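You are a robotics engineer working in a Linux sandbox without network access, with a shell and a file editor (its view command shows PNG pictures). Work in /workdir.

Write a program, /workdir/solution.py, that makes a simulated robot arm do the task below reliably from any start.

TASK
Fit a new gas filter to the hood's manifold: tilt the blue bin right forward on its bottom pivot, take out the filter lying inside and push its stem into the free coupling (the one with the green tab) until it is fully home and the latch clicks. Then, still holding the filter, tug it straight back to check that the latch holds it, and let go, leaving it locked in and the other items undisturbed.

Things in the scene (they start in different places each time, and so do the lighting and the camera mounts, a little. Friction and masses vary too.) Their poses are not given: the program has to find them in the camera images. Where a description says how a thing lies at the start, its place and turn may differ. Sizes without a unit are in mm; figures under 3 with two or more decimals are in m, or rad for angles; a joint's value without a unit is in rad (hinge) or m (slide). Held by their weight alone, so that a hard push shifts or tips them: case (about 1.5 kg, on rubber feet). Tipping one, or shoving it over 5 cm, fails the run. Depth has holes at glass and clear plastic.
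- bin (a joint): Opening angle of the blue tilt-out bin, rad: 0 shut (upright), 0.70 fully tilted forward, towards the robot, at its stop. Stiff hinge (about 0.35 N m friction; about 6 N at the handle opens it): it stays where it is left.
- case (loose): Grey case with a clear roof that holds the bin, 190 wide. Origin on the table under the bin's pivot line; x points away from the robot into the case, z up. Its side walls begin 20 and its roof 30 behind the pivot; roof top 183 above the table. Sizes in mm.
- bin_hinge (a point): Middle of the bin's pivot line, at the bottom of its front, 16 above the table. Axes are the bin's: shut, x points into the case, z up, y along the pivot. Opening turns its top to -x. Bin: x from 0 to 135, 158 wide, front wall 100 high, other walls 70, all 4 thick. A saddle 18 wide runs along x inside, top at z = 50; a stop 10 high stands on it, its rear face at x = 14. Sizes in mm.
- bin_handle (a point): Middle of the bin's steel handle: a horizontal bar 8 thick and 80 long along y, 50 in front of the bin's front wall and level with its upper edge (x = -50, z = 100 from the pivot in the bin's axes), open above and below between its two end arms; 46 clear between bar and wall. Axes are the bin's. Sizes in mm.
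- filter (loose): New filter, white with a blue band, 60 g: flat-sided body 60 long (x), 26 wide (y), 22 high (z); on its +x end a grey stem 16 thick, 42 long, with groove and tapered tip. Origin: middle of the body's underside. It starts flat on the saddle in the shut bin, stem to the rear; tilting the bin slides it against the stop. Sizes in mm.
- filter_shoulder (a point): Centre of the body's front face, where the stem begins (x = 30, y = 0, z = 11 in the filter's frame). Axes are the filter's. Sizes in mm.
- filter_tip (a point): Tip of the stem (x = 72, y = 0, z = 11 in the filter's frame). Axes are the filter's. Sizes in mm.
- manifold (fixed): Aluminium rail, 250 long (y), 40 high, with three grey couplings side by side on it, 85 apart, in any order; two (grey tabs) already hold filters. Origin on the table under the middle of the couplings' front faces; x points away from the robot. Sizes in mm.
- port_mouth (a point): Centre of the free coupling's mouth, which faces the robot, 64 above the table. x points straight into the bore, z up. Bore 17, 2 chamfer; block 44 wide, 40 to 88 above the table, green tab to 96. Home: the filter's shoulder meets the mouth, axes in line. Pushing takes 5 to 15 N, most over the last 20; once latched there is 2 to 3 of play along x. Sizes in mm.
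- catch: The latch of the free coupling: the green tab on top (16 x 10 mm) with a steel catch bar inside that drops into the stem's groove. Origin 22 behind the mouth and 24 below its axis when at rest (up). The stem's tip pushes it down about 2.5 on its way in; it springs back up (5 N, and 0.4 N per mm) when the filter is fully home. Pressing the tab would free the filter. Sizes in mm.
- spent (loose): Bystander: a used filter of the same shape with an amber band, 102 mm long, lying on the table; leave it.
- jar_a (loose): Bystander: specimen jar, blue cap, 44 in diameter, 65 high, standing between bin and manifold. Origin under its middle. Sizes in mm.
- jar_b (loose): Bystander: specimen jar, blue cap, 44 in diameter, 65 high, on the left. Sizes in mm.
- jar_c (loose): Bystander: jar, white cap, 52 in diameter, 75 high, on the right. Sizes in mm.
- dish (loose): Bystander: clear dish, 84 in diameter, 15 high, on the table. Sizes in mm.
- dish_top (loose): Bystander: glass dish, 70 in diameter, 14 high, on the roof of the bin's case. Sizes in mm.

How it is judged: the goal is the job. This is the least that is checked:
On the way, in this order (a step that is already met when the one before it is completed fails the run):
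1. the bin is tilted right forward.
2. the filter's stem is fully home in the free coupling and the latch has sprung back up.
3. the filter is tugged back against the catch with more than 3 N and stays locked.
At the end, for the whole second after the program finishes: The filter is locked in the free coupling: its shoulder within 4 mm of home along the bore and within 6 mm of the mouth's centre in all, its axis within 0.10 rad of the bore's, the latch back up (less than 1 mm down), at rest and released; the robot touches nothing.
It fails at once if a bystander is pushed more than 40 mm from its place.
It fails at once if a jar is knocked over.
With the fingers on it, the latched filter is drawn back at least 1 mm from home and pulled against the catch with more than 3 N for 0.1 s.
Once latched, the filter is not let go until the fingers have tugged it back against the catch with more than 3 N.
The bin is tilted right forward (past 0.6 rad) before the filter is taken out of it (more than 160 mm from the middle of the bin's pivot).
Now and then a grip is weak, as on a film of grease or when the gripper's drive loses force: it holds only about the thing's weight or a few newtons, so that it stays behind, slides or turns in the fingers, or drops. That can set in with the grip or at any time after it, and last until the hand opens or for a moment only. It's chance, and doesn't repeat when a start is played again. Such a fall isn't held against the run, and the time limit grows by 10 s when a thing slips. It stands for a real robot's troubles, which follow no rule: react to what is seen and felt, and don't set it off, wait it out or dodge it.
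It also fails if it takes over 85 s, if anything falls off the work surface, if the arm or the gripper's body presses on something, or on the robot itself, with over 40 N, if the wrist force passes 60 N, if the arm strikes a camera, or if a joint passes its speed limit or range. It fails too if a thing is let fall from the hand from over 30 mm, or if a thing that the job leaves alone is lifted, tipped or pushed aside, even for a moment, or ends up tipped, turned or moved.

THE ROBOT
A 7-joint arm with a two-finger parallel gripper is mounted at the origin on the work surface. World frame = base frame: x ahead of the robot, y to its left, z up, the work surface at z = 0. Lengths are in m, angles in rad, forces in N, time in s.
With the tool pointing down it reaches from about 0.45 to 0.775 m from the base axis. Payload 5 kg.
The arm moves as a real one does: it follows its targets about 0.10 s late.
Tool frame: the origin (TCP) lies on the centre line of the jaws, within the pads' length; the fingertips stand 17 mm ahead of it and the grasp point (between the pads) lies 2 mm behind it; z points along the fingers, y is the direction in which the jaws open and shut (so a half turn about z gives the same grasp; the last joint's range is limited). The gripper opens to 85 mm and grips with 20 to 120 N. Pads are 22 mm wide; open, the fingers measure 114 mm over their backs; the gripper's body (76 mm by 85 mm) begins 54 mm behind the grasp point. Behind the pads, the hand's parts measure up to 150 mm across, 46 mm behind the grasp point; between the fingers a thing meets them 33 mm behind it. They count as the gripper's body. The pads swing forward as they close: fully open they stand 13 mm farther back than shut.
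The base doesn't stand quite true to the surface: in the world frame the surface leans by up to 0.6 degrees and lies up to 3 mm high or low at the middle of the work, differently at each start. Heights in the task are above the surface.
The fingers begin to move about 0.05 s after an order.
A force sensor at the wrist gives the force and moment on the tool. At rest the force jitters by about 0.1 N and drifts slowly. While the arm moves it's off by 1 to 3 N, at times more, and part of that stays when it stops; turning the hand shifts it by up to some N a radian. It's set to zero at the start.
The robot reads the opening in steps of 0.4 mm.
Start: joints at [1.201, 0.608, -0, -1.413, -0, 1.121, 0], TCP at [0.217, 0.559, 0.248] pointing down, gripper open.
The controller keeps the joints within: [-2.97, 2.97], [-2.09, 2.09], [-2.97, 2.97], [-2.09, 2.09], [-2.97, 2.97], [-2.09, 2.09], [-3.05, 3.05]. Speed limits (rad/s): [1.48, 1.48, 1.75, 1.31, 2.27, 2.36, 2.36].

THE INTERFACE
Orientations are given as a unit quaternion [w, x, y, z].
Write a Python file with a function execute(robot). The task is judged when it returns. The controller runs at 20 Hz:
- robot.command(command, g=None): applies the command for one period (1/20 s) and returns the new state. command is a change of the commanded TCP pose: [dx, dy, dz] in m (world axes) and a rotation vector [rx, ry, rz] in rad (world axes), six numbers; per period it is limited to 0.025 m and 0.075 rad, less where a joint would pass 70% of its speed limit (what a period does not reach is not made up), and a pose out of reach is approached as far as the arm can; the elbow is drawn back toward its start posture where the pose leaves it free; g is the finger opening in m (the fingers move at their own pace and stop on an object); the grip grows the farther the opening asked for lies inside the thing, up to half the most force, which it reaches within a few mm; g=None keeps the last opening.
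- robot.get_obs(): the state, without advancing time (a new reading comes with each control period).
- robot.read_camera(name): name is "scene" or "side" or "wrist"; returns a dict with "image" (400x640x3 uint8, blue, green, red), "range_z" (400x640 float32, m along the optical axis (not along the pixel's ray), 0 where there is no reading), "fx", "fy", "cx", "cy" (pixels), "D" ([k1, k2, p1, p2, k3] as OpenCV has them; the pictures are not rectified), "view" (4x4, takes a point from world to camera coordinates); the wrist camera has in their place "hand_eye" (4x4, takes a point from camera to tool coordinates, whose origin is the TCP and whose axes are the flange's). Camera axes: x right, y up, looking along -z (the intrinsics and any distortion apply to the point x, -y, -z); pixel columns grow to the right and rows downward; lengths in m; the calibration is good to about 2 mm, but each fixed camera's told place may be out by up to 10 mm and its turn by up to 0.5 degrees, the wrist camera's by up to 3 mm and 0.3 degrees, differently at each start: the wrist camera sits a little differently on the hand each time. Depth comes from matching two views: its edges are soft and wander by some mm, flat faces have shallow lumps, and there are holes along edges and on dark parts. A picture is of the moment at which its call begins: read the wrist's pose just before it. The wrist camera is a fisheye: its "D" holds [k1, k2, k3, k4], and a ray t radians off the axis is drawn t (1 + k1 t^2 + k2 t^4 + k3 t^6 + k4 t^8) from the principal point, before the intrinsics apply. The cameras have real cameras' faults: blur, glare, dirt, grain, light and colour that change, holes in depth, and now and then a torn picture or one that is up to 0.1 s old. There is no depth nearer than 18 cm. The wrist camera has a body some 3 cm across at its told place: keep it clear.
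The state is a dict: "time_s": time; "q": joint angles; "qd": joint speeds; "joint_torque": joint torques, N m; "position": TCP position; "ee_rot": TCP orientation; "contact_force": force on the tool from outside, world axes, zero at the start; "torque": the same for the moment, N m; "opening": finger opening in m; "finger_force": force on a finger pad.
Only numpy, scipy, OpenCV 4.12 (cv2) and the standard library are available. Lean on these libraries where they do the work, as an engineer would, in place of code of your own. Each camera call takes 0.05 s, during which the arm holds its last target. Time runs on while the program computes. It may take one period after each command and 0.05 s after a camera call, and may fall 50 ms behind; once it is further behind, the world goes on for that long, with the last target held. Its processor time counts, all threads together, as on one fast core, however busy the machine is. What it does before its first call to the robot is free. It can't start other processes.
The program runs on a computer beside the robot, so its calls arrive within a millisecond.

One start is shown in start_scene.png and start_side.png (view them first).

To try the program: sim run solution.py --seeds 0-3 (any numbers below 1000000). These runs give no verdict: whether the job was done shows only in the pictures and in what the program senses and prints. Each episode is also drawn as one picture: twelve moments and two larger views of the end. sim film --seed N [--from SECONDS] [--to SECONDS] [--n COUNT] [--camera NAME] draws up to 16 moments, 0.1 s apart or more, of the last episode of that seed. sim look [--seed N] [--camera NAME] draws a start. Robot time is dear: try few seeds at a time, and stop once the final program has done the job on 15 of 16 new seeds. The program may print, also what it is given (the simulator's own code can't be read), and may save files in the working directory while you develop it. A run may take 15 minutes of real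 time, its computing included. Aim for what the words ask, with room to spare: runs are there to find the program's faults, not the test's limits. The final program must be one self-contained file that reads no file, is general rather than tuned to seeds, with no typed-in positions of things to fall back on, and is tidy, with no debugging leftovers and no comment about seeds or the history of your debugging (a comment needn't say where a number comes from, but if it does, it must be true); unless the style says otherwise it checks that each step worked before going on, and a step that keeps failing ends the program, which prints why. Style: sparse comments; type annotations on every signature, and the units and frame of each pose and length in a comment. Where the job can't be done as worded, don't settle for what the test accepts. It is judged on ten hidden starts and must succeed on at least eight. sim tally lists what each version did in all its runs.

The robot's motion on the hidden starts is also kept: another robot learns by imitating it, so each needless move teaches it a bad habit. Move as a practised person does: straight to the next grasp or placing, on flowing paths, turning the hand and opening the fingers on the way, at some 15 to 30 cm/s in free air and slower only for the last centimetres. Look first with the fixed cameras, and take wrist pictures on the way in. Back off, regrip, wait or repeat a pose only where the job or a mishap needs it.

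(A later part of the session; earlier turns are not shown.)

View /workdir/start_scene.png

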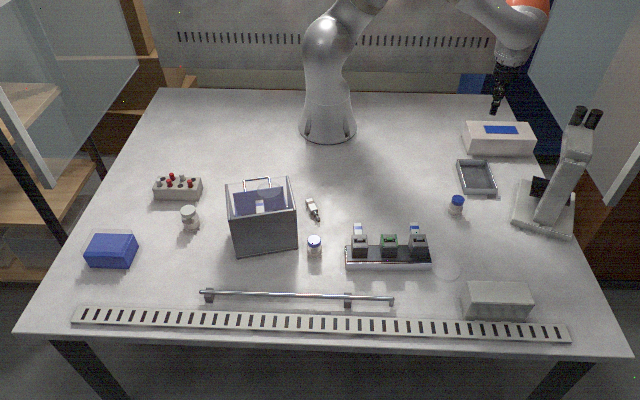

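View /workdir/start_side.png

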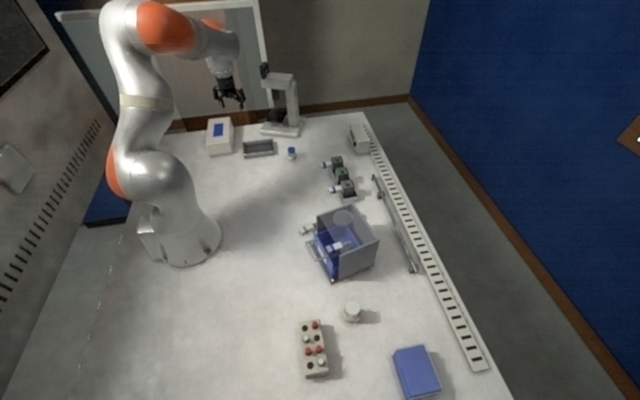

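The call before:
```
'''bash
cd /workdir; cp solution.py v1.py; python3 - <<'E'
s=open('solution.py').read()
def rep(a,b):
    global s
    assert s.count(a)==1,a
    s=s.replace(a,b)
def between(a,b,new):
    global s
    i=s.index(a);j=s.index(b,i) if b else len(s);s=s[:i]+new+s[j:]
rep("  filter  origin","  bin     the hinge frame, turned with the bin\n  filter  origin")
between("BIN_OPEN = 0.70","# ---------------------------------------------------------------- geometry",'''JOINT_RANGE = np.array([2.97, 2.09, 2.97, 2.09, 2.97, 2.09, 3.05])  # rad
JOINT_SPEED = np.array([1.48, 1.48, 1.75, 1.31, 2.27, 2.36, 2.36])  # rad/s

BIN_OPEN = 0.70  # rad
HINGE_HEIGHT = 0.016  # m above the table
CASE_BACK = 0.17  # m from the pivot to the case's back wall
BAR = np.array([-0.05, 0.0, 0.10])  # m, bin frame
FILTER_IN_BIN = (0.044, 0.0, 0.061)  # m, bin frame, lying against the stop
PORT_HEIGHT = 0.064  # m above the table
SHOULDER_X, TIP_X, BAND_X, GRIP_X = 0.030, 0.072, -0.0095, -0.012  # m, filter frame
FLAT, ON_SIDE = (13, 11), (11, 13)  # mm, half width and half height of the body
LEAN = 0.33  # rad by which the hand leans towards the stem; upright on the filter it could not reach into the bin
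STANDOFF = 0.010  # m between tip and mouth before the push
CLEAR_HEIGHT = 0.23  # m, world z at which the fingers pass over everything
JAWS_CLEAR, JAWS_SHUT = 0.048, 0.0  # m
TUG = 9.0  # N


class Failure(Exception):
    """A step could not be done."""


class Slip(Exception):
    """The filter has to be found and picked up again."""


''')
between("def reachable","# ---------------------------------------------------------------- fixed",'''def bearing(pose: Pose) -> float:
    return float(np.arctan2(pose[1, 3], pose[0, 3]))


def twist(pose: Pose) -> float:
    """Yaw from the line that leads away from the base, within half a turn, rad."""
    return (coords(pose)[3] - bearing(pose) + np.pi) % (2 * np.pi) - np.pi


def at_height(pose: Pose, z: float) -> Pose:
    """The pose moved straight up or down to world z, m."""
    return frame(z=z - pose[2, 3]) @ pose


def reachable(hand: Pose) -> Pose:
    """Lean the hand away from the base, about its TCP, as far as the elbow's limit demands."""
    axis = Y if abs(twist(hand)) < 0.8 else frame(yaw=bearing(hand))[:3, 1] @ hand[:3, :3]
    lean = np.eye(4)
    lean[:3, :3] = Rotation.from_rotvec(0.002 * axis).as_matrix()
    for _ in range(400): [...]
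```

View /workdir/a.png

```text
seed 5: ran (15.65 s, 0.05 s of it while the program computed)
  peaks (forces smoothed over 0.04 s; joint_speed as a share of its limit): {'wrist_N': 21.23, 'joint_speed': 0.65}
  printed:
    The filter is locked in and held the tug.
    data/r21718883_5189.pkl
seed 5 drawn, picture: /workdir/pics/film_12_5.png
1 run
mount [-0.5 -0.   0.7]
calibrate_wrist 0.15 [ 217.   559.9  247.6 1201.     0.    -0. ] d [ 0.5  0.  -0.7 -0.   0.  -0. ] 0.82
sight_handle 3.25 [ 464.2 -143.2   14.4  -67.     0.    -0. ] d [-0.2 -1.8 -1.6 -7.1  0.  -0. ] 0.92
sight_handle 3.55 [ 464.3 -143.1   13.5  -67.3    0.    -0. ] d [ 0.1  0.1 -0.9 -0.2  0.  -0. ] 0.81
sight_on_saddle 7.35 [ 464.3 -143.1   13.6  -67.3 -691.7   -0. ] d [ 0.   0.   0.  -0.   8.3 -0. ] 0.84
sight_on_saddle 7.35 [ 459.4 -142.6   88.6   -8.9 -690.8  -37.2] d [ 0.1  0.1 -0.  45.   0.   0. ] 0.82
sight_on_saddle 7.55 [ 464.3 -143.1   13.5  -67.3 -696.1   -0. ] d [ 0.   0.   0.   0.   3.9 -0. ] 0.89
sight_on_saddle 7.55 [ 459.3 -142.6   88.8   -8.8 -695.2  -37.5] d [ 0.4  0.1 -0.  44.9  0.   0. ] 0.86
sight_slide 8.65 [ 452.3 -142.    99.1  -10.3 -667.1  -36.3] d [ 0.9 -0.  -0.  -0.  -0.  -0. ] 1.0
sight_held 10.45 [ 486.9   98.1  136.1 -201.   -21.     0.2] d [-0.1  0.  -0.8 -0.2 -7.9  0. ] 0.96
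sight_port 10.45 [ 581.3   90.7   63.6 -224.5   -0.     0. ] d [ -4.6   7.   -0.4 -14.5  -0.    0. ] 0.98
sight_held 10.75 [ 496.6  104.4   98.4 -215.3   -6.8   -0. ] d [-0.1  0.  -0.1 -0.3 -0.7  0. ] 0.93
sight_port 10.75 [ 581.1   90.7   63.5 -226.4    0.     0. ] d [-0.2 -0.  -0.1 -1.9  0.   0. ] 0.98
let_go 14.30 [ 551.7   97.5   63.5 -226.4    0.     0. ] d [ 1.9  0.  -0.   0.   0.   0. ] 0.5
pull_h 3.65 [ -31.6    0.9  168.1    3.6 -149.4    0.1] lag [ 0.9 -0.2 -6.2] F [ 0.5  0.4 -1.3] M [ 0.4 14.4  0.3] 0.0 0
pull_h 3.70 [ -31.1    0.7  164.9    3.2 -149.6    0. ] lag [ 0.6 -0.1 -6.4] F [0.8 0.1 0.3] M [-0.9 14.4 -0.9] 0.0 0
pull_h 3.75 [ -30.7    0.7  161.6    3.  -149.9   -0. ] lag [ 0.5 -0.1 -6.9] F [ 0.6 -0.6  0.2] M [-0.5 17.2  0.6] 0.0 0
pull_h 3.80 [ -30.4    0.6  158.     2.8 -150.    -0. ] lag [ 0.4 -0.1 -6.6] F [ 0.7 -0.6 -0.2] M [-1.  13.6 -0.1] 0.0 0
pull_h 3.85 [ -30.2    0.6  154.5    2.6 -149.9   -0.1] lag [ 0.4 -0.1 -6.9] F [ 0.4 -0.7 -0.3] M [-0.3 15.   0.3] 0.0 0
pull_h 3.90 [ -30.     0.5  150.9    2.5 -149.9   -0.1] lag [ 0.4 -0.1 -6.6] F [ 0.6  0.2 -0.7] M [ 0.5 15.  -1.3] 0.0 0
pull_h 3.95 [ -29.7    0.5  147.4    2.3 -149.9   -0. ] lag [ 0.4 -0.1 -6.9] F [ 0.  -0.1  0.4] M [-1.5 15.7  0.2] 0.0 0
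pull_h 4.00 [ -29.5    0.4  143.8    2.  -150.    -0. ] lag [ 0.4 -0.1 -6.5] F [ 1.  -0.1 -0.1] M [-1.6 14.  -0.9] 0.0 0
pull_h 4.05 [ -29.3    0.4  140.3    1.8 -149.9   -0. ] lag [ 0.4 -0.1 -6.8] F [ 1.  -0.4  0.8] M [-0.5 13.4 -0.7] 0.0 0
pull_h 4.10 [ -29.     0.4  136.8    1.7 -150.    -0. ] lag [ 0.4 -0.1 -6.5] F [ 0.1 -0.2  0.1] M [-0.  15.1 -0.7] 0.0 0
pull_h 4.15 [ -28.8    0.3  133.3    1.5 -150.    -0. ] lag [ 0.4 -0.1 -6.8] F [ 0.1 -0.3  0. ] M [-0.7 14.2 -1.5] 0.0 0
pull_h 4.20 [ -28.6    0.3  129.8    1.3 -150.    -0.1] lag [ 0.4 -0.1 -6.5] F [ 0.2 -0.3  0.2] M [-1.6 16.   0.3] 0.0 0
pull_h 4.25 [ -28.3    0.2  126.3    1.1 -150.    -0. ] lag [ 0.4 -0.1 -6.8] F [0.8 0.2 0.5] M [-0.2 15.5 -1.1] 0.0 0
pull_h 4.30 [ -28.1    0.2  122.8    0.9 -150.    -0. ] lag [ 0.4 -0.1 -6.5] F [-0.1 -0.3  0.5] M [-0.6 15.6 -1.7] 0.0 0
pull_h 4.35 [ -27.9    0.2  119.3    0.7 -150.    -0.1] lag [ 0.4 -0.1 -6.8] F [0.8 0.1 0.7] M [ 1.  14.9 -0.8] 0.0 0
pull_h 4.40 [ -27.6    0.1  115.8    0.6 -150.    -0. ] lag [ 0.4 -0.1 -6.5] F [ 1.  -0.1  0.3] M [ 0.  14.  -0.5] 0.0 0
pull_h 4.45 [ -27.4    0.1  112.4    0.4 -149.9   -0. ] lag [-0.5 -0.1 -5.2] F [0.9 0.5 0. ] M [ 1.8 13.9 -0.6] 0.0 0
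pull_h 4.50 [ -27.6    0.   109.6    0.2 -149.4    0. ] lag [-1.4 -0.  -3.2] F [ 0.7  0.  -0.8] M [-0.4 12.1 -1.5] 0.0 0
pull_h 4.55 [ -28.4    0.   107.6    0.1 -148.     0.1] lag [-2.5 -0.  -1.6] F [ 0.5 -0.6 -0.6] M [-1.9 13.5 -0.3] 0.0 0
pull_h 4.60 [ -29.7    0.   106.6    0.  -145.9    0. ] lag [-4.1 -0.  -0.6] F [ 1.2 -0.2 -0.5] M [-1.6 10.  -1.5] 0.0 0
pull_h 4.65 [ -31.7    0.   106.1   -0.1 -142.6    0.1] lag [-5.3 -0.  -1.3] F [ 1.1  0.2 -0.1] M [-0.7 10.8 -0.2] 0.0 0
pull_h 4.70 [ -34.4    0.   105.5   -0.1 -136.7    0.1] lag [-5.1 -0.  -2.2] F [ 0.4 -0.2  0.4] M [-1.4 12.5 -2.7] 0.0 0
pull_h 4.75 [ -36.9   -0.1  104.5   -0.1 -129.3   -0.1] lag [-5.4  0.1 -3. ] F [7.1 1.1 2.9] M [  14.5 -108.3    0.2] -0.0 3
pull_h 4.80 [ -39.4   -0.1  103.2    0.1 -120.5   -0.3] lag [-6.3  0.1 -3.9] F [4.9 0.8 2.9] M [ 18.  -88.6  -1.3] -0.0 2
pull_h 4.85 [ -42.4   -0.1  101.3    0.1 -109.5   -0.3] lag [-7.   0.1 -4.8] F [3.4 1.1 5.1] M [ 13.3 -73.9   0.9] -0.0 2
pull_h 4.90 [-45.7  -0.1  99.    0.1 -96.9  -0.3] lag [-7.7  0.1 -5.7] F [4.  0.9 4.9] M [  5.7 -73.5  -1.1] 0.0 2
pull_h 4.95 [-49.5  -0.1  96.1   0.  -82.7  -0.3] lag [-7.9  0.1 -6.3] F [3.7 0.3 4.6] M [  1.8 -70.8   0.1] 0.0 2
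pull_h 5.00 [-53.3  -0.1  93.    0.1 -68.2  -0.3] lag [-7.8  0.1 -6.7] F [3.5 0.2 4.1] M [  2.  -70.   -2.2] 0.0 2
pull_h 5.05 [-57.2  -0.1  89.6   0.1 -53.9  -0.3] lag [-7.5  0.1 -7.1] F [3.7 0.7 4.1] M [  1.5 -68.6   0.1] 0.0 2
pull_h 5.10 [-60.9  -0.1  86.    0.1 -39.9  -0.3] lag [-7.3  0.1 -7.4] F [4.2 1.2 4.4] M [  1.3 -69.2  -1.6] 0.0 2
pull_h 5.15 [-64.5  -0.1  82.2   0.1 -26.7  -0.3] lag [-7.   0.1 -7.7] F [5.  0.4 4.7] M [  1.1 -68.4  -1. ] 0.0 2
pull_h 5.20 [-67.9  -0.1  78.3   0.1 -14.2  -0.3] lag [-6.6  0.1 -8. ] F [ 4.4 -0.1  4.1] M [  0.7 -68.8  -1.9] 0.0 2
pull_h 5.25 [-71.2  -0.1  74.2   0.1  -2.   -0.3] lag [-6.3  0.1 -8.2] F [4.  0.2 4.3] M [  2.3 -70.1  -1.3] 0.0 2
pull_h 5.30 [-74.2  -0.1  69.9   0.1   9.1  -0.4] lag [-6.   0.1 -8.5] F [ 4.5 -0.7  3. ] M [ -0.2 -70.4  -2.5] 0.0 2
pull_h 5.35 [-77.1  -0.1  65.6   0.1  19.6  -0.4] lag [-5.1  0.1 -7.8] F [4.  0.6 2.7] M [ -1.  -69.3   0.3] 0.0 2
pull_h 5.40 [-79.7  -0.1  61.5   0.1  28.2  -0.4] lag [-4.   0.1 -6.5] F [4.  0.1 2.5] M [ -1.5 -67.9  -2.4] 0.0 2
pull_h 5.45 [-81.7  -0.1  58.    0.1  35.2  -0.3] lag [-3.   0.1 -5.1] F [ 3.6 -0.   1.6] M [ -1.1 -67.8  -1.4] 0.0 2
pull_h 5.50 [-83.2  -0.1  55.3   0.1  40.6  -0.3] lag [-2.3  0.1 -4. ] F [ 3.7 -0.   2.7] M [ -0.8 -67.9  -1.1] 0.0 2
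pull_h 5.55 [-84.3  -0.1  53.1   0.1  44.4  -0.2] lag [-1.8  0.1 -3. ] F [ 4.2 -0.1  2.2] M [  1.8 -68.6  -2.4] 0.0 2
pull_h 5.60 [-85.1  -0.1  51.5   0.1  47.1  -0.3] lag [-1.4  0.1 -2.3] F [ 4.3 -0.1  2.5] M [ -1.1 -67.6  -1.1] 0.0 2
pull_h 5.65 [-85.6  -0.1  50.3   0.   48.5  -0.3] lag [-1.1  0.1 -1.7] F [ 3.4 -0.4  2.6] M [ -3.1 -68.9  -0.5] 0.0 2
pull_h 5.70 [-86.1  -0.1  49.3   0.   49.8  -0.3] lag [-0.9  0.1 -1.3] F [ 4.  -0.4  3. ] M [ -0.6 -66.9  -2. ] 0.0 2
pull_h 5.75 [-86.4  -0.1  48.6   0.1  50.7  -0.3] lag [-0.8  0.1 -1.1] F [4.  0.1 3.2] M [  0.9 -66.1  -2.3] 0.0 2
pull_h 5.80 [-86.6  -0.1  48.1   0.1  51.1  -0.3] lag [-0.8  0.1 -1.1] F [ 3.6 -0.4  3.4] M [ -2.  -67.5  -1.6] 0.0 2
pull_h 5.85 [-86.8  -0.1  47.6   0.   52.   -0.2] lag [-0.7  0.1 -1. ] F [ 3.9 -0.5  3.6] M [ -0.8 -64.4  -2.3] 0.0 1
pull_h 5.90 [-87.   -0.1  47.1   0.1  52.7  -0.3] lag [-0.7  0.1 -1. ] F [ 3.8 -0.2  3.3] M [  0.9 -65.6  -0.7] 0.0 1
pull_h 5.95 [-87.2  -0.1  46.6   0.1  53.1  -0.3] lag [-0.7  0.1 -1. ] F [ 3.6 -0.1  3.3] M [  1.  -66.2  -2.7] 0.0 2
pull_h 6.00 [-87.4  -0.1  46.1   0.   54.   -0.2] lag [-0.7  0.1 -1. ] F [ 3.9 -0.1  3.3] M [  2.7 -66.1  -2.4] 0.0 1
pull_h 6.05 [-87.6  -0.1  45.6   0.   54.7  -0.3] lag [-0.7  0.1 -1. ] F [ 4.2 -0.2  3. ] M [  0.2 -67.1  -2.9] 0.0 1
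pull_h 6.10 [-87.8  -0.1  45.1   0.   55.1  -0.3] lag [-0.7  0.1 -1. ] F [ 3.7 -0.1  3. ] M [ -2.7 -66.1  -0.4] 0.0 1
pull_h 6.15 [-88.   -0.1  44.6   0.   56.   -0.3] lag [-0.7  0.1 -1. ] F [ 3.7 -0.2  3.1] M [ -0.3 -65.6  -1.3] 0.0 2
pull_h 6.20 [-88.2  -0.1  44.2   0.1  56.7  -0.3] lag [-0.7  0.1 -1. ] F [ 3.7 -0.4  3.2] M [ -0.8 -66.5  -1.5] 0.0 1
pull_h 6.25 [-88.4  -0.1  43.7   0.1  57.   -0.3] lag [-0.7  0.1 -1. ] F [ 3.8 -0.2  2.9] M [ -0.9 -67.2  -1.3] 0.0 2
pull_h 6.30 [-88.6  -0.1  43.2   0.1  57.2  -0.3] lag [-0.7  0.1 -1. ] F [ 3.4 -0.3  3. ] M [ -2.8 -65.5   0.1] 0.0 1
pull_h 6.35 [-88.8  -0.1  42.7   0.   58.   -0.3] lag [-0.7  0.1 -1. ] F [ 4.8 -0.3  3.7] M [  0.5 -82.6  -1.9] 0.0 2
pull_h 6.40 [-88.8  -0.1  42.2   0.1  58.5  -0.4] lag [-0.8  0.1 -1.1] F [5.4 0.  4.5] M [  0.8 -94.5  -1.1] 0.0 2
pull_h 6.45 [-88.8  -0.1  41.8   0.1  58.6  -0.4] lag [3.1 0.  1.2] F [ 4.4 -0.1  3.7] M [  0.4 -88.3  -1.2] 0.0 2
close_ 8.20 [ -16.3   -0.3   73.1   39.8 -192.   -29. ] lag [ 0.3 -0.  -0.9] F [ 0.2 -0.2 -0.9] M [ 0.6 19.4  0.7] 48.1 0
close_ 8.25 [ -16.2   -0.3   72.5   39.9 -192.7  -29.1] lag [ 0.2 -0.  -0.2] F [ 0.5  0.  -0.4] M [ 1.4 19.6 -0.1] 42.1 0
close_ 8.30 [ -16.1   -0.3   72.3   40.  -193.1  -29.2] lag [ 0.1 -0.  -0. ] F [ 0.5 -0.2 -0.1] M [ 1.3 19.5 -0.8] 34.6 0
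close_ 8.35 [ -16.1   -0.3   72.3   40.1 -193.2  -29.2] lag [-0.1  0.   0.8] F [ 0.4 -0.2 -0.4] M [ 1.1 19.7 -1.3] 27.1 0
close_ 8.40 [ -16.1   -0.3   72.6   40.  -192.4  -29.2] lag [-0.   0.   0.5] F [ 0.4 -0.2 -0.7] M [ 1.9 22.8 -0.4] 24.8 59
pick 7.65 [ -25.3    0.3  106.5   27.5 -166.5  -19.9] lag [ 2.  -0.1 -5.1] F [ 0.7  0.1 -0.3] M [ 2.1 15.9 -0.1] 48.1 0
pick 7.70 [ -24.2    0.2  103.9   29.9 -169.5  -21.8] lag [ 1.7 -0.1 -5.8] F [ 0.6 -0.6  0.4] M [ 0.6 16.4  0.8] 48.1 0
pick 7.75 [ -23.3    0.2  100.9   31.4 -172.1  -23. ] lag [ 1.7 -0.1 -6.4] F [0.2 0.1 0.1] M [ 2.  17.6 -0.7] 48.1 0
pick 7.80 [ -22.4    0.1   97.7   32.6 -173.9  -23.8] lag [ 1.6 -0.1 -6.3] F [ 0.5 -0.1  0.5] M [ 2.2 17.7 -0.4] 48.1 0
pick 7.85 [ -21.5    0.    94.3   33.6 -175.7  -24.6] lag [ 1.6 -0.1 -6.6] F [ 0.5 -0.8 -0.3] M [ 0.1 17.5 -0.2] 48.1 0
pick 7.90 [ -20.7   -0.    90.9   34.6 -178.   -25.4] lag [ 1.6 -0.1 -6.4] F [1.  0.1 0.1] M [ 0.2 18.2  0. ] 48.1 0
pick 7.95 [ -19.8   -0.1   87.5   35.6 -180.3  -26.1] lag [ 1.6 -0.1 -6.6] F [0.6 0.1 0. ] M [ 4.2 19.9 -0.3] 48.1 0
pick 8.00 [ -19.    -0.1   84.1   36.6 -182.8  -26.8] lag [ 1.6 -0.1 -6.4] F [ 0.9  0.1 -0.4] M [ 1.9 17.7 -1.1] 48.1 0
pick 8.05 [ -18.1   -0.2   80.7   37.6 -185.3  -27.5] lag [ 1.6 -0.1 -6.4] F [ 1.1  0.1 -0. ] M [ 1.8 17.8 -1.1] 48.1 0
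pick 8.10 [ -17.3   -0.2   77.4   38.6 -187.8  -28.2] lag [ 1.2 -0.1 -4.9] F [ 0.5 -0.1 -0.6] M [ 4.7 18.7  0.6] 48.1 0
pick 8.15 [ -16.6   -0.3   74.7   39.4 -190.5  -28.8] lag [ 0.6 -0.  -2.4] F [ 0.7 -0.5 -1.1] M [ 3.7 18.6 -1. ] 48.1 0
pick 8.45 [ -16.2   -0.3   72.9   40.  -191.7  -29.3] lag [-1.1  0.   1.5] F [ 0.8 -0.1 -1.1] M [ 2.  20.9 -0.5] 24.8 59
pick 8.50 [ -16.7   -0.3   73.6   40.  -189.7  -29.2] lag [-2.7 -0.   3.6] F [ 0.8  0.  -1.6] M [ 1.8 20.4 -1.6] 24.8 59
pick 8.55 [ -18.1   -0.3   75.2   39.8 -184.9  -29.1] lag [-4.6 -0.   6. ] F [ 1.2  0.5 -2. ] M [ 2.2 18.8 -2. ] 24.8 59
pick 8.60 [ -20.5   -0.2   78.1   39.6 -176.8  -29. ] lag [-6.7 -0.   8.6] F [ 0.9  0.7 -1.4] M [ 1.3 17.8 -2.4] 24.8 59
pick 8.65 [ -23.9   -0.2   82.3   39.3 -165.4  -28.9] lag [-7.5 -0.   9.6] F [ 1.4  0.3 -1.6] M [ 2.6 16.6 -1.6] 24.8 59
slide 11.15 [-92.2  -0.2   6.2   0.7 510.8  -0.2] lag [ 2.4  0.1 -0.4] F [ 0.2  0.  -1.7] M [ -1.  -62.1  -3.9] 24.8 59
slide 11.20 [-91.3  -0.1   5.9   0.6 510.9  -0.1] lag [ 3.7  0.  -0.1] F [ 0.3 -0.1 -1. ] M [ -1.5 -61.9  -3.2] 24.8 59
slide 11.25 [-89.4  -0.1   5.8   0.6 510.8  -0.1] lag [ 4.  0. -0.] F [ 0.6  0.1 -0.8] M [ -1.5 -62.4  -2.3] 24.8 59
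slide 11.30 [-87.4  -0.    5.7   0.6 510.6  -0. ] lag [ 3.9 -0.   0. ] F [ 0.6  0.3 -1.1] M [ -0.5 -63.8  -2.9] 24.8 59
slide 11.35 [-85.3  -0.    5.7   0.5 510.6  -0. ] lag [ 3.5 -0.   0. ] F [ 1.2 -0.1 -1. ] M [ -1.9 -66.3  -4. ] 24.8 59
slide 11.40 [-83.5  -0.1   5.7   0.5 510.5  -0. ] lag [3. 0. 0.] F [ 0.8  0.  -1.1] M [ -0.6 -63.9  -4.8] 24.8 59
slide 11.45 [-81.8  -0.1   5.7   0.5 510.5  -0. ] lag [2.7 0.  0. ] F [ 0.7 -0.1 -0.6] M [ -0.9 -63.8  -2.9] 24.8 59
slide 11.50 [-80.4  -0.1   5.7   0.5 510.5  -0. ] lag [2.6 0.  0.1] F [ 0.6  0.  -1. ] M [ -1.6 -63.9  -1.8] 24.8 59
slide 11.55 [-79.   -0.1   5.8   0.5 510.6  -0. ] lag [2.6 0.  0.1] F [ 0.9 -0.2 -0.7] M [ -0.7 -62.7  -4.2] 24.8 59
slide 11.60 [-77.7  -0.1   5.8   0.5 510.6  -0. ] lag [2.7 0.  0.1] F [ 0.6  0.3 -0.7] M [ -1.1 -62.   -4.3] 24.8 59
slide 11.65 [-76.2  -0.    5.8   0.5 510.6  -0. ] lag [2.8 0.  0.1] F [ 1.   0.  -0.5] M [ -0.5 -62.3  -2.6] 24.8 59
slide 11.70 [-74.8  -0.    5.8   0.5 510.6  -0. ] lag [ 2.9 -0.   0.1] F [ 0.7 -0.  -0.5] M [ -0.3 -62.5  -3.1] 24.8 59
slide 11.75 [-73.3  -0.    5.8   0.5 510.6   0. ] lag [ 3.  -0.   0.1] F [ 0.2 -0.3 -1.9] M [  1.9 -60.6  -2.8] 24.8 59
slide 11.80 [-71.7  -0.    5.8   0.5 510.6   0. ] lag [ 3.2 -0.   0.1] F [-0.  -0.2 -2. ] M [  3.4 -59.4  -1.6] 24.8 59
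slide 11.85 [-70.1  -0.    5.8   0.6 510.7   0. ] lag [ 3.3 -0.   0.1] F [ 0.4  0.  -1.9] M [  6.2 -58.9  -3.3] 24.8 59
slide 11.90 [-68.4  -0.    5.8   0.6 510.7   0. ] lag [ 3.4 -0.   0.1] F [ 0.4 -0.1 -2.4] M [  6.2 -59.8  -4.4] 24.8 59
slide 11.95 [-66.7  -0.    5.8   0.6 510.7   0. ] lag [ 3.4 -0.   0.1] F [ 0.3  0.2 -2.5] M [  4.8 -60.9  -4.5] 24.8 59
slide 12.00 [-64.9  -0.    5.8   0.6 510.7   0. ] lag [ 3.4 -0.   0.1] F [ 0.5  0.2 -2.3] M [  7.4 -59.7  -5.5] 24.8 59
slide 12.05 [-63.2  -0.    5.8   0.6 510.7   0. ] lag [ 3.4 -0.   0.1] F [ 0.4  0.5 -2.3] M [  5.7 -59.6  -5.1] 24.8 59
slide 12.10 [-61.4  -0.    5.8   0.6 510.7  -0. ] lag [ 3.4 -0.   0.1] F [ 0.5  0.6 -2.2] M [  6.8 -61.2  -3. ] 24.8 59
slide 12.15 [-59.7  -0.    5.8   0.6 510.7   0. ] lag [ 3.4 -0.   0.1] F [ 0.1  0.3 -1.8] M [  6.3 -51.8  -4.1] 24.8 59
slide 12.20 [-58.1  -0.    5.9   0.6 511.3  -0. ] lag [ 3.6 -0.   0. ] F [-4.2  0.9 -0.7] M [17.9 28.8 -6.3] 24.8 59
slide 12.25 [-56.5   0.    5.9   0.7 511.7  -0.1] lag [ 3.7 -0.1  0. ] F [-4.3  0.8 -1. ] M [14.1 28.6 -5.4] 24.8 59
slide 12.30 [-54.8   0.    5.9   0.7 511.6  -0. ] lag [ 3.7 -0.1  0.1] F [ 0.3  1.3 -2.1] M [ 14.5 -63.9  -4.2] 24.8 59
slide 12.35 [-52.9   0.    5.9   0.7 511.2   0. ] lag [ 3.6 -0.1  0.1] F [-2.6  1.3 -2.3] M [ 20.9 -20.3  -7.3] 24.8 59
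slide 12.40 [-51.1   0.    5.9   0.7 511.2   0. ] lag [ 3.6 -0.1  0.1] F [-2.5  1.1 -2.5] M [ 20.7 -19.4  -8.8] 24.8 59
slide 12.45 [-49.4   0.    5.8   0.7 511.3   0. ] lag [ 3.6 -0.1  0.1] F [-2.8  1.1 -3.3] M [ 22.5 -18.5  -9.3] 24.8 59
slide 12.50 [-47.7   0.    5.8   0.7 511.3   0. ] lag [ 3.5 -0.1  0.1] F [-2.9  1.3 -3.2] M [ 23.4 -17.7  -8.9] 24.8 59
slide 12.55 [-46.    0.    5.8   0.7 511.3   0. ] lag [ 3.1 -0.1  0.1] F [-2.9  1.  -3.8] M [ 22.7 -18.7  -9.3] 24.8 59
slide 12.60 [-44.5   0.    5.8   0.7 511.3   0. ] lag [ 2.6 -0.1  0.1] F [-2.7  1.3 -3.3] M [ 24.5 -21.   -9.4] 24.8 59
slide 12.65 [-43.2   0.    5.8   0.7 511.2   0. ] lag [ 2.  -0.1  0.1] F [ 1.   0.4 -3.2] M [  7.9 -67.4  -5. ] 24.8 59
slide 12.70 [-42.1  -0.    5.8   0.6 510.8   0. ] lag [ 1.4 -0.   0.1] F [ 0.2  0.6 -3.7] M [ 12.9 -62.7  -6. ] 24.8 59
slide 12.75 [-41.3  -0.    5.8   0.6 510.8   0. ] lag [ 1.1 -0.   0.1] F [ 0.   0.8 -3.8] M [ 14.  -64.3  -6.9] 24.8 59
slide 12.80 [-40.8  -0.    5.8   0.6 510.8   0. ] lag [ 1.  -0.   0.1] F [-0.   0.7 -3.4] M [ 13.8 -62.5  -6.4] 24.8 59
slide 12.85 [-40.5  -0.    5.8   0.6 511.4  -0.1] lag [ 1.2 -0.   0.1] F [-6.5  0.7 -3.5] M [13.2 45.9 -7.5] 24.8 59
slide 12.90 [-40.4  -0.    5.8   0.7 512.5  -0.2] lag [ 1.5 -0.   0.1] F [-11.5   0.5  -2.8] M [ 10.6 133.6  -6.7] 24.8 59
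slide 12.95 [-40.4  -0.    5.8   0.8 513.5  -0.4] lag [ 0.6 -0.   0.1] F [-14.6   0.3  -1.8] M [  6.4 197.2  -7.5] 24.8 59
slide 13.00 [-40.4  -0.    5.7   0.8 513.4  -0.4] lag [-0.3 -0.   0.1] F [-8.9  0.2 -0.9] M [  5.8 103.5  -6.7] 24.8 59
slide 13.05 [-40.6  -0.    5.7   0.7 512.1  -0.2] lag [-1.  -0.   0.1] F [-0.8  0.5 -1.9] M [  7.9 -41.3  -5.9] 24.8 60
slide 13.10 [-41.   -0.    5.7   0.6 510.8  -0. ] lag [-1.5 -0.   0.1] F [ 1.6  0.8 -3.4] M [ 10.3 -91.8  -4.9] 24.8 60
slide 13.15 [-41.7  -0.    5.7   0.5 510.4   0.1] lag [-1.7 -0.   0.1] F [ 1.6  0.7 -4. ] M [ 11.3 -96.1  -5.2] 24.8 60
slide 13.20 [-42.5  -0.    5.7   0.5 510.4   0.1] lag [-1.7 -0.   0.1] F [ 1.8  0.9 -4.3] M [ 12.2 -95.1  -7.7] 24.8 60
slide 13.25 [-43.4  -0.    5.7   0.5 510.2   0.1] lag [-1.8 -0.   0.1] F [ 7.9  0.8 -4.4] M [  10.9 -213.9   -5.7] 24.8 60
slide 13.30 [-43.7  -0.    5.6   0.4 508.5   0.4] lag [-2.  -0.   0.1] F [14.8  0.8 -5.4] M [  14.7 -343.5   -7. ] 24.8 60
slide 13.35 [-43.9   0.    5.6   0.3 507.    0.6] lag [-1.8 -0.1  0. ] F [19.9  1.1 -6.2] M [  18.5 -440.8   -8.7] 24.8 61
slide 13.40 [-44.    0.    5.5   0.2 506.1   0.8] lag [-1.7 -0.1 -0. ] F [21.7  1.3 -6.1] M [  25.3 -472.9   -9.9] 24.8 61
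slide 13.45 [-44.1   0.    5.5   0.2 505.9   0.8] lag [-1.6 -0.1 -0.1] F [21.9  1.2 -5.2] M [  23.  -471.5   -9. ] 24.8 61
slide 13.50 [-44.1   0.    5.4   0.1 505.8   0.8] lag [-1.6 -0.  -0.1] F [21.7  1.  -4.1] M [  20.  -462.6   -8.8] 24.8 61
slide 13.55 [-44.1  -0.    5.3   0.1 505.9   0.8] lag [-1.6 -0.  -0. ] F [21.4  0.9 -3.2] M [  19.2 -455.9   -8.5] 24.8 61
```

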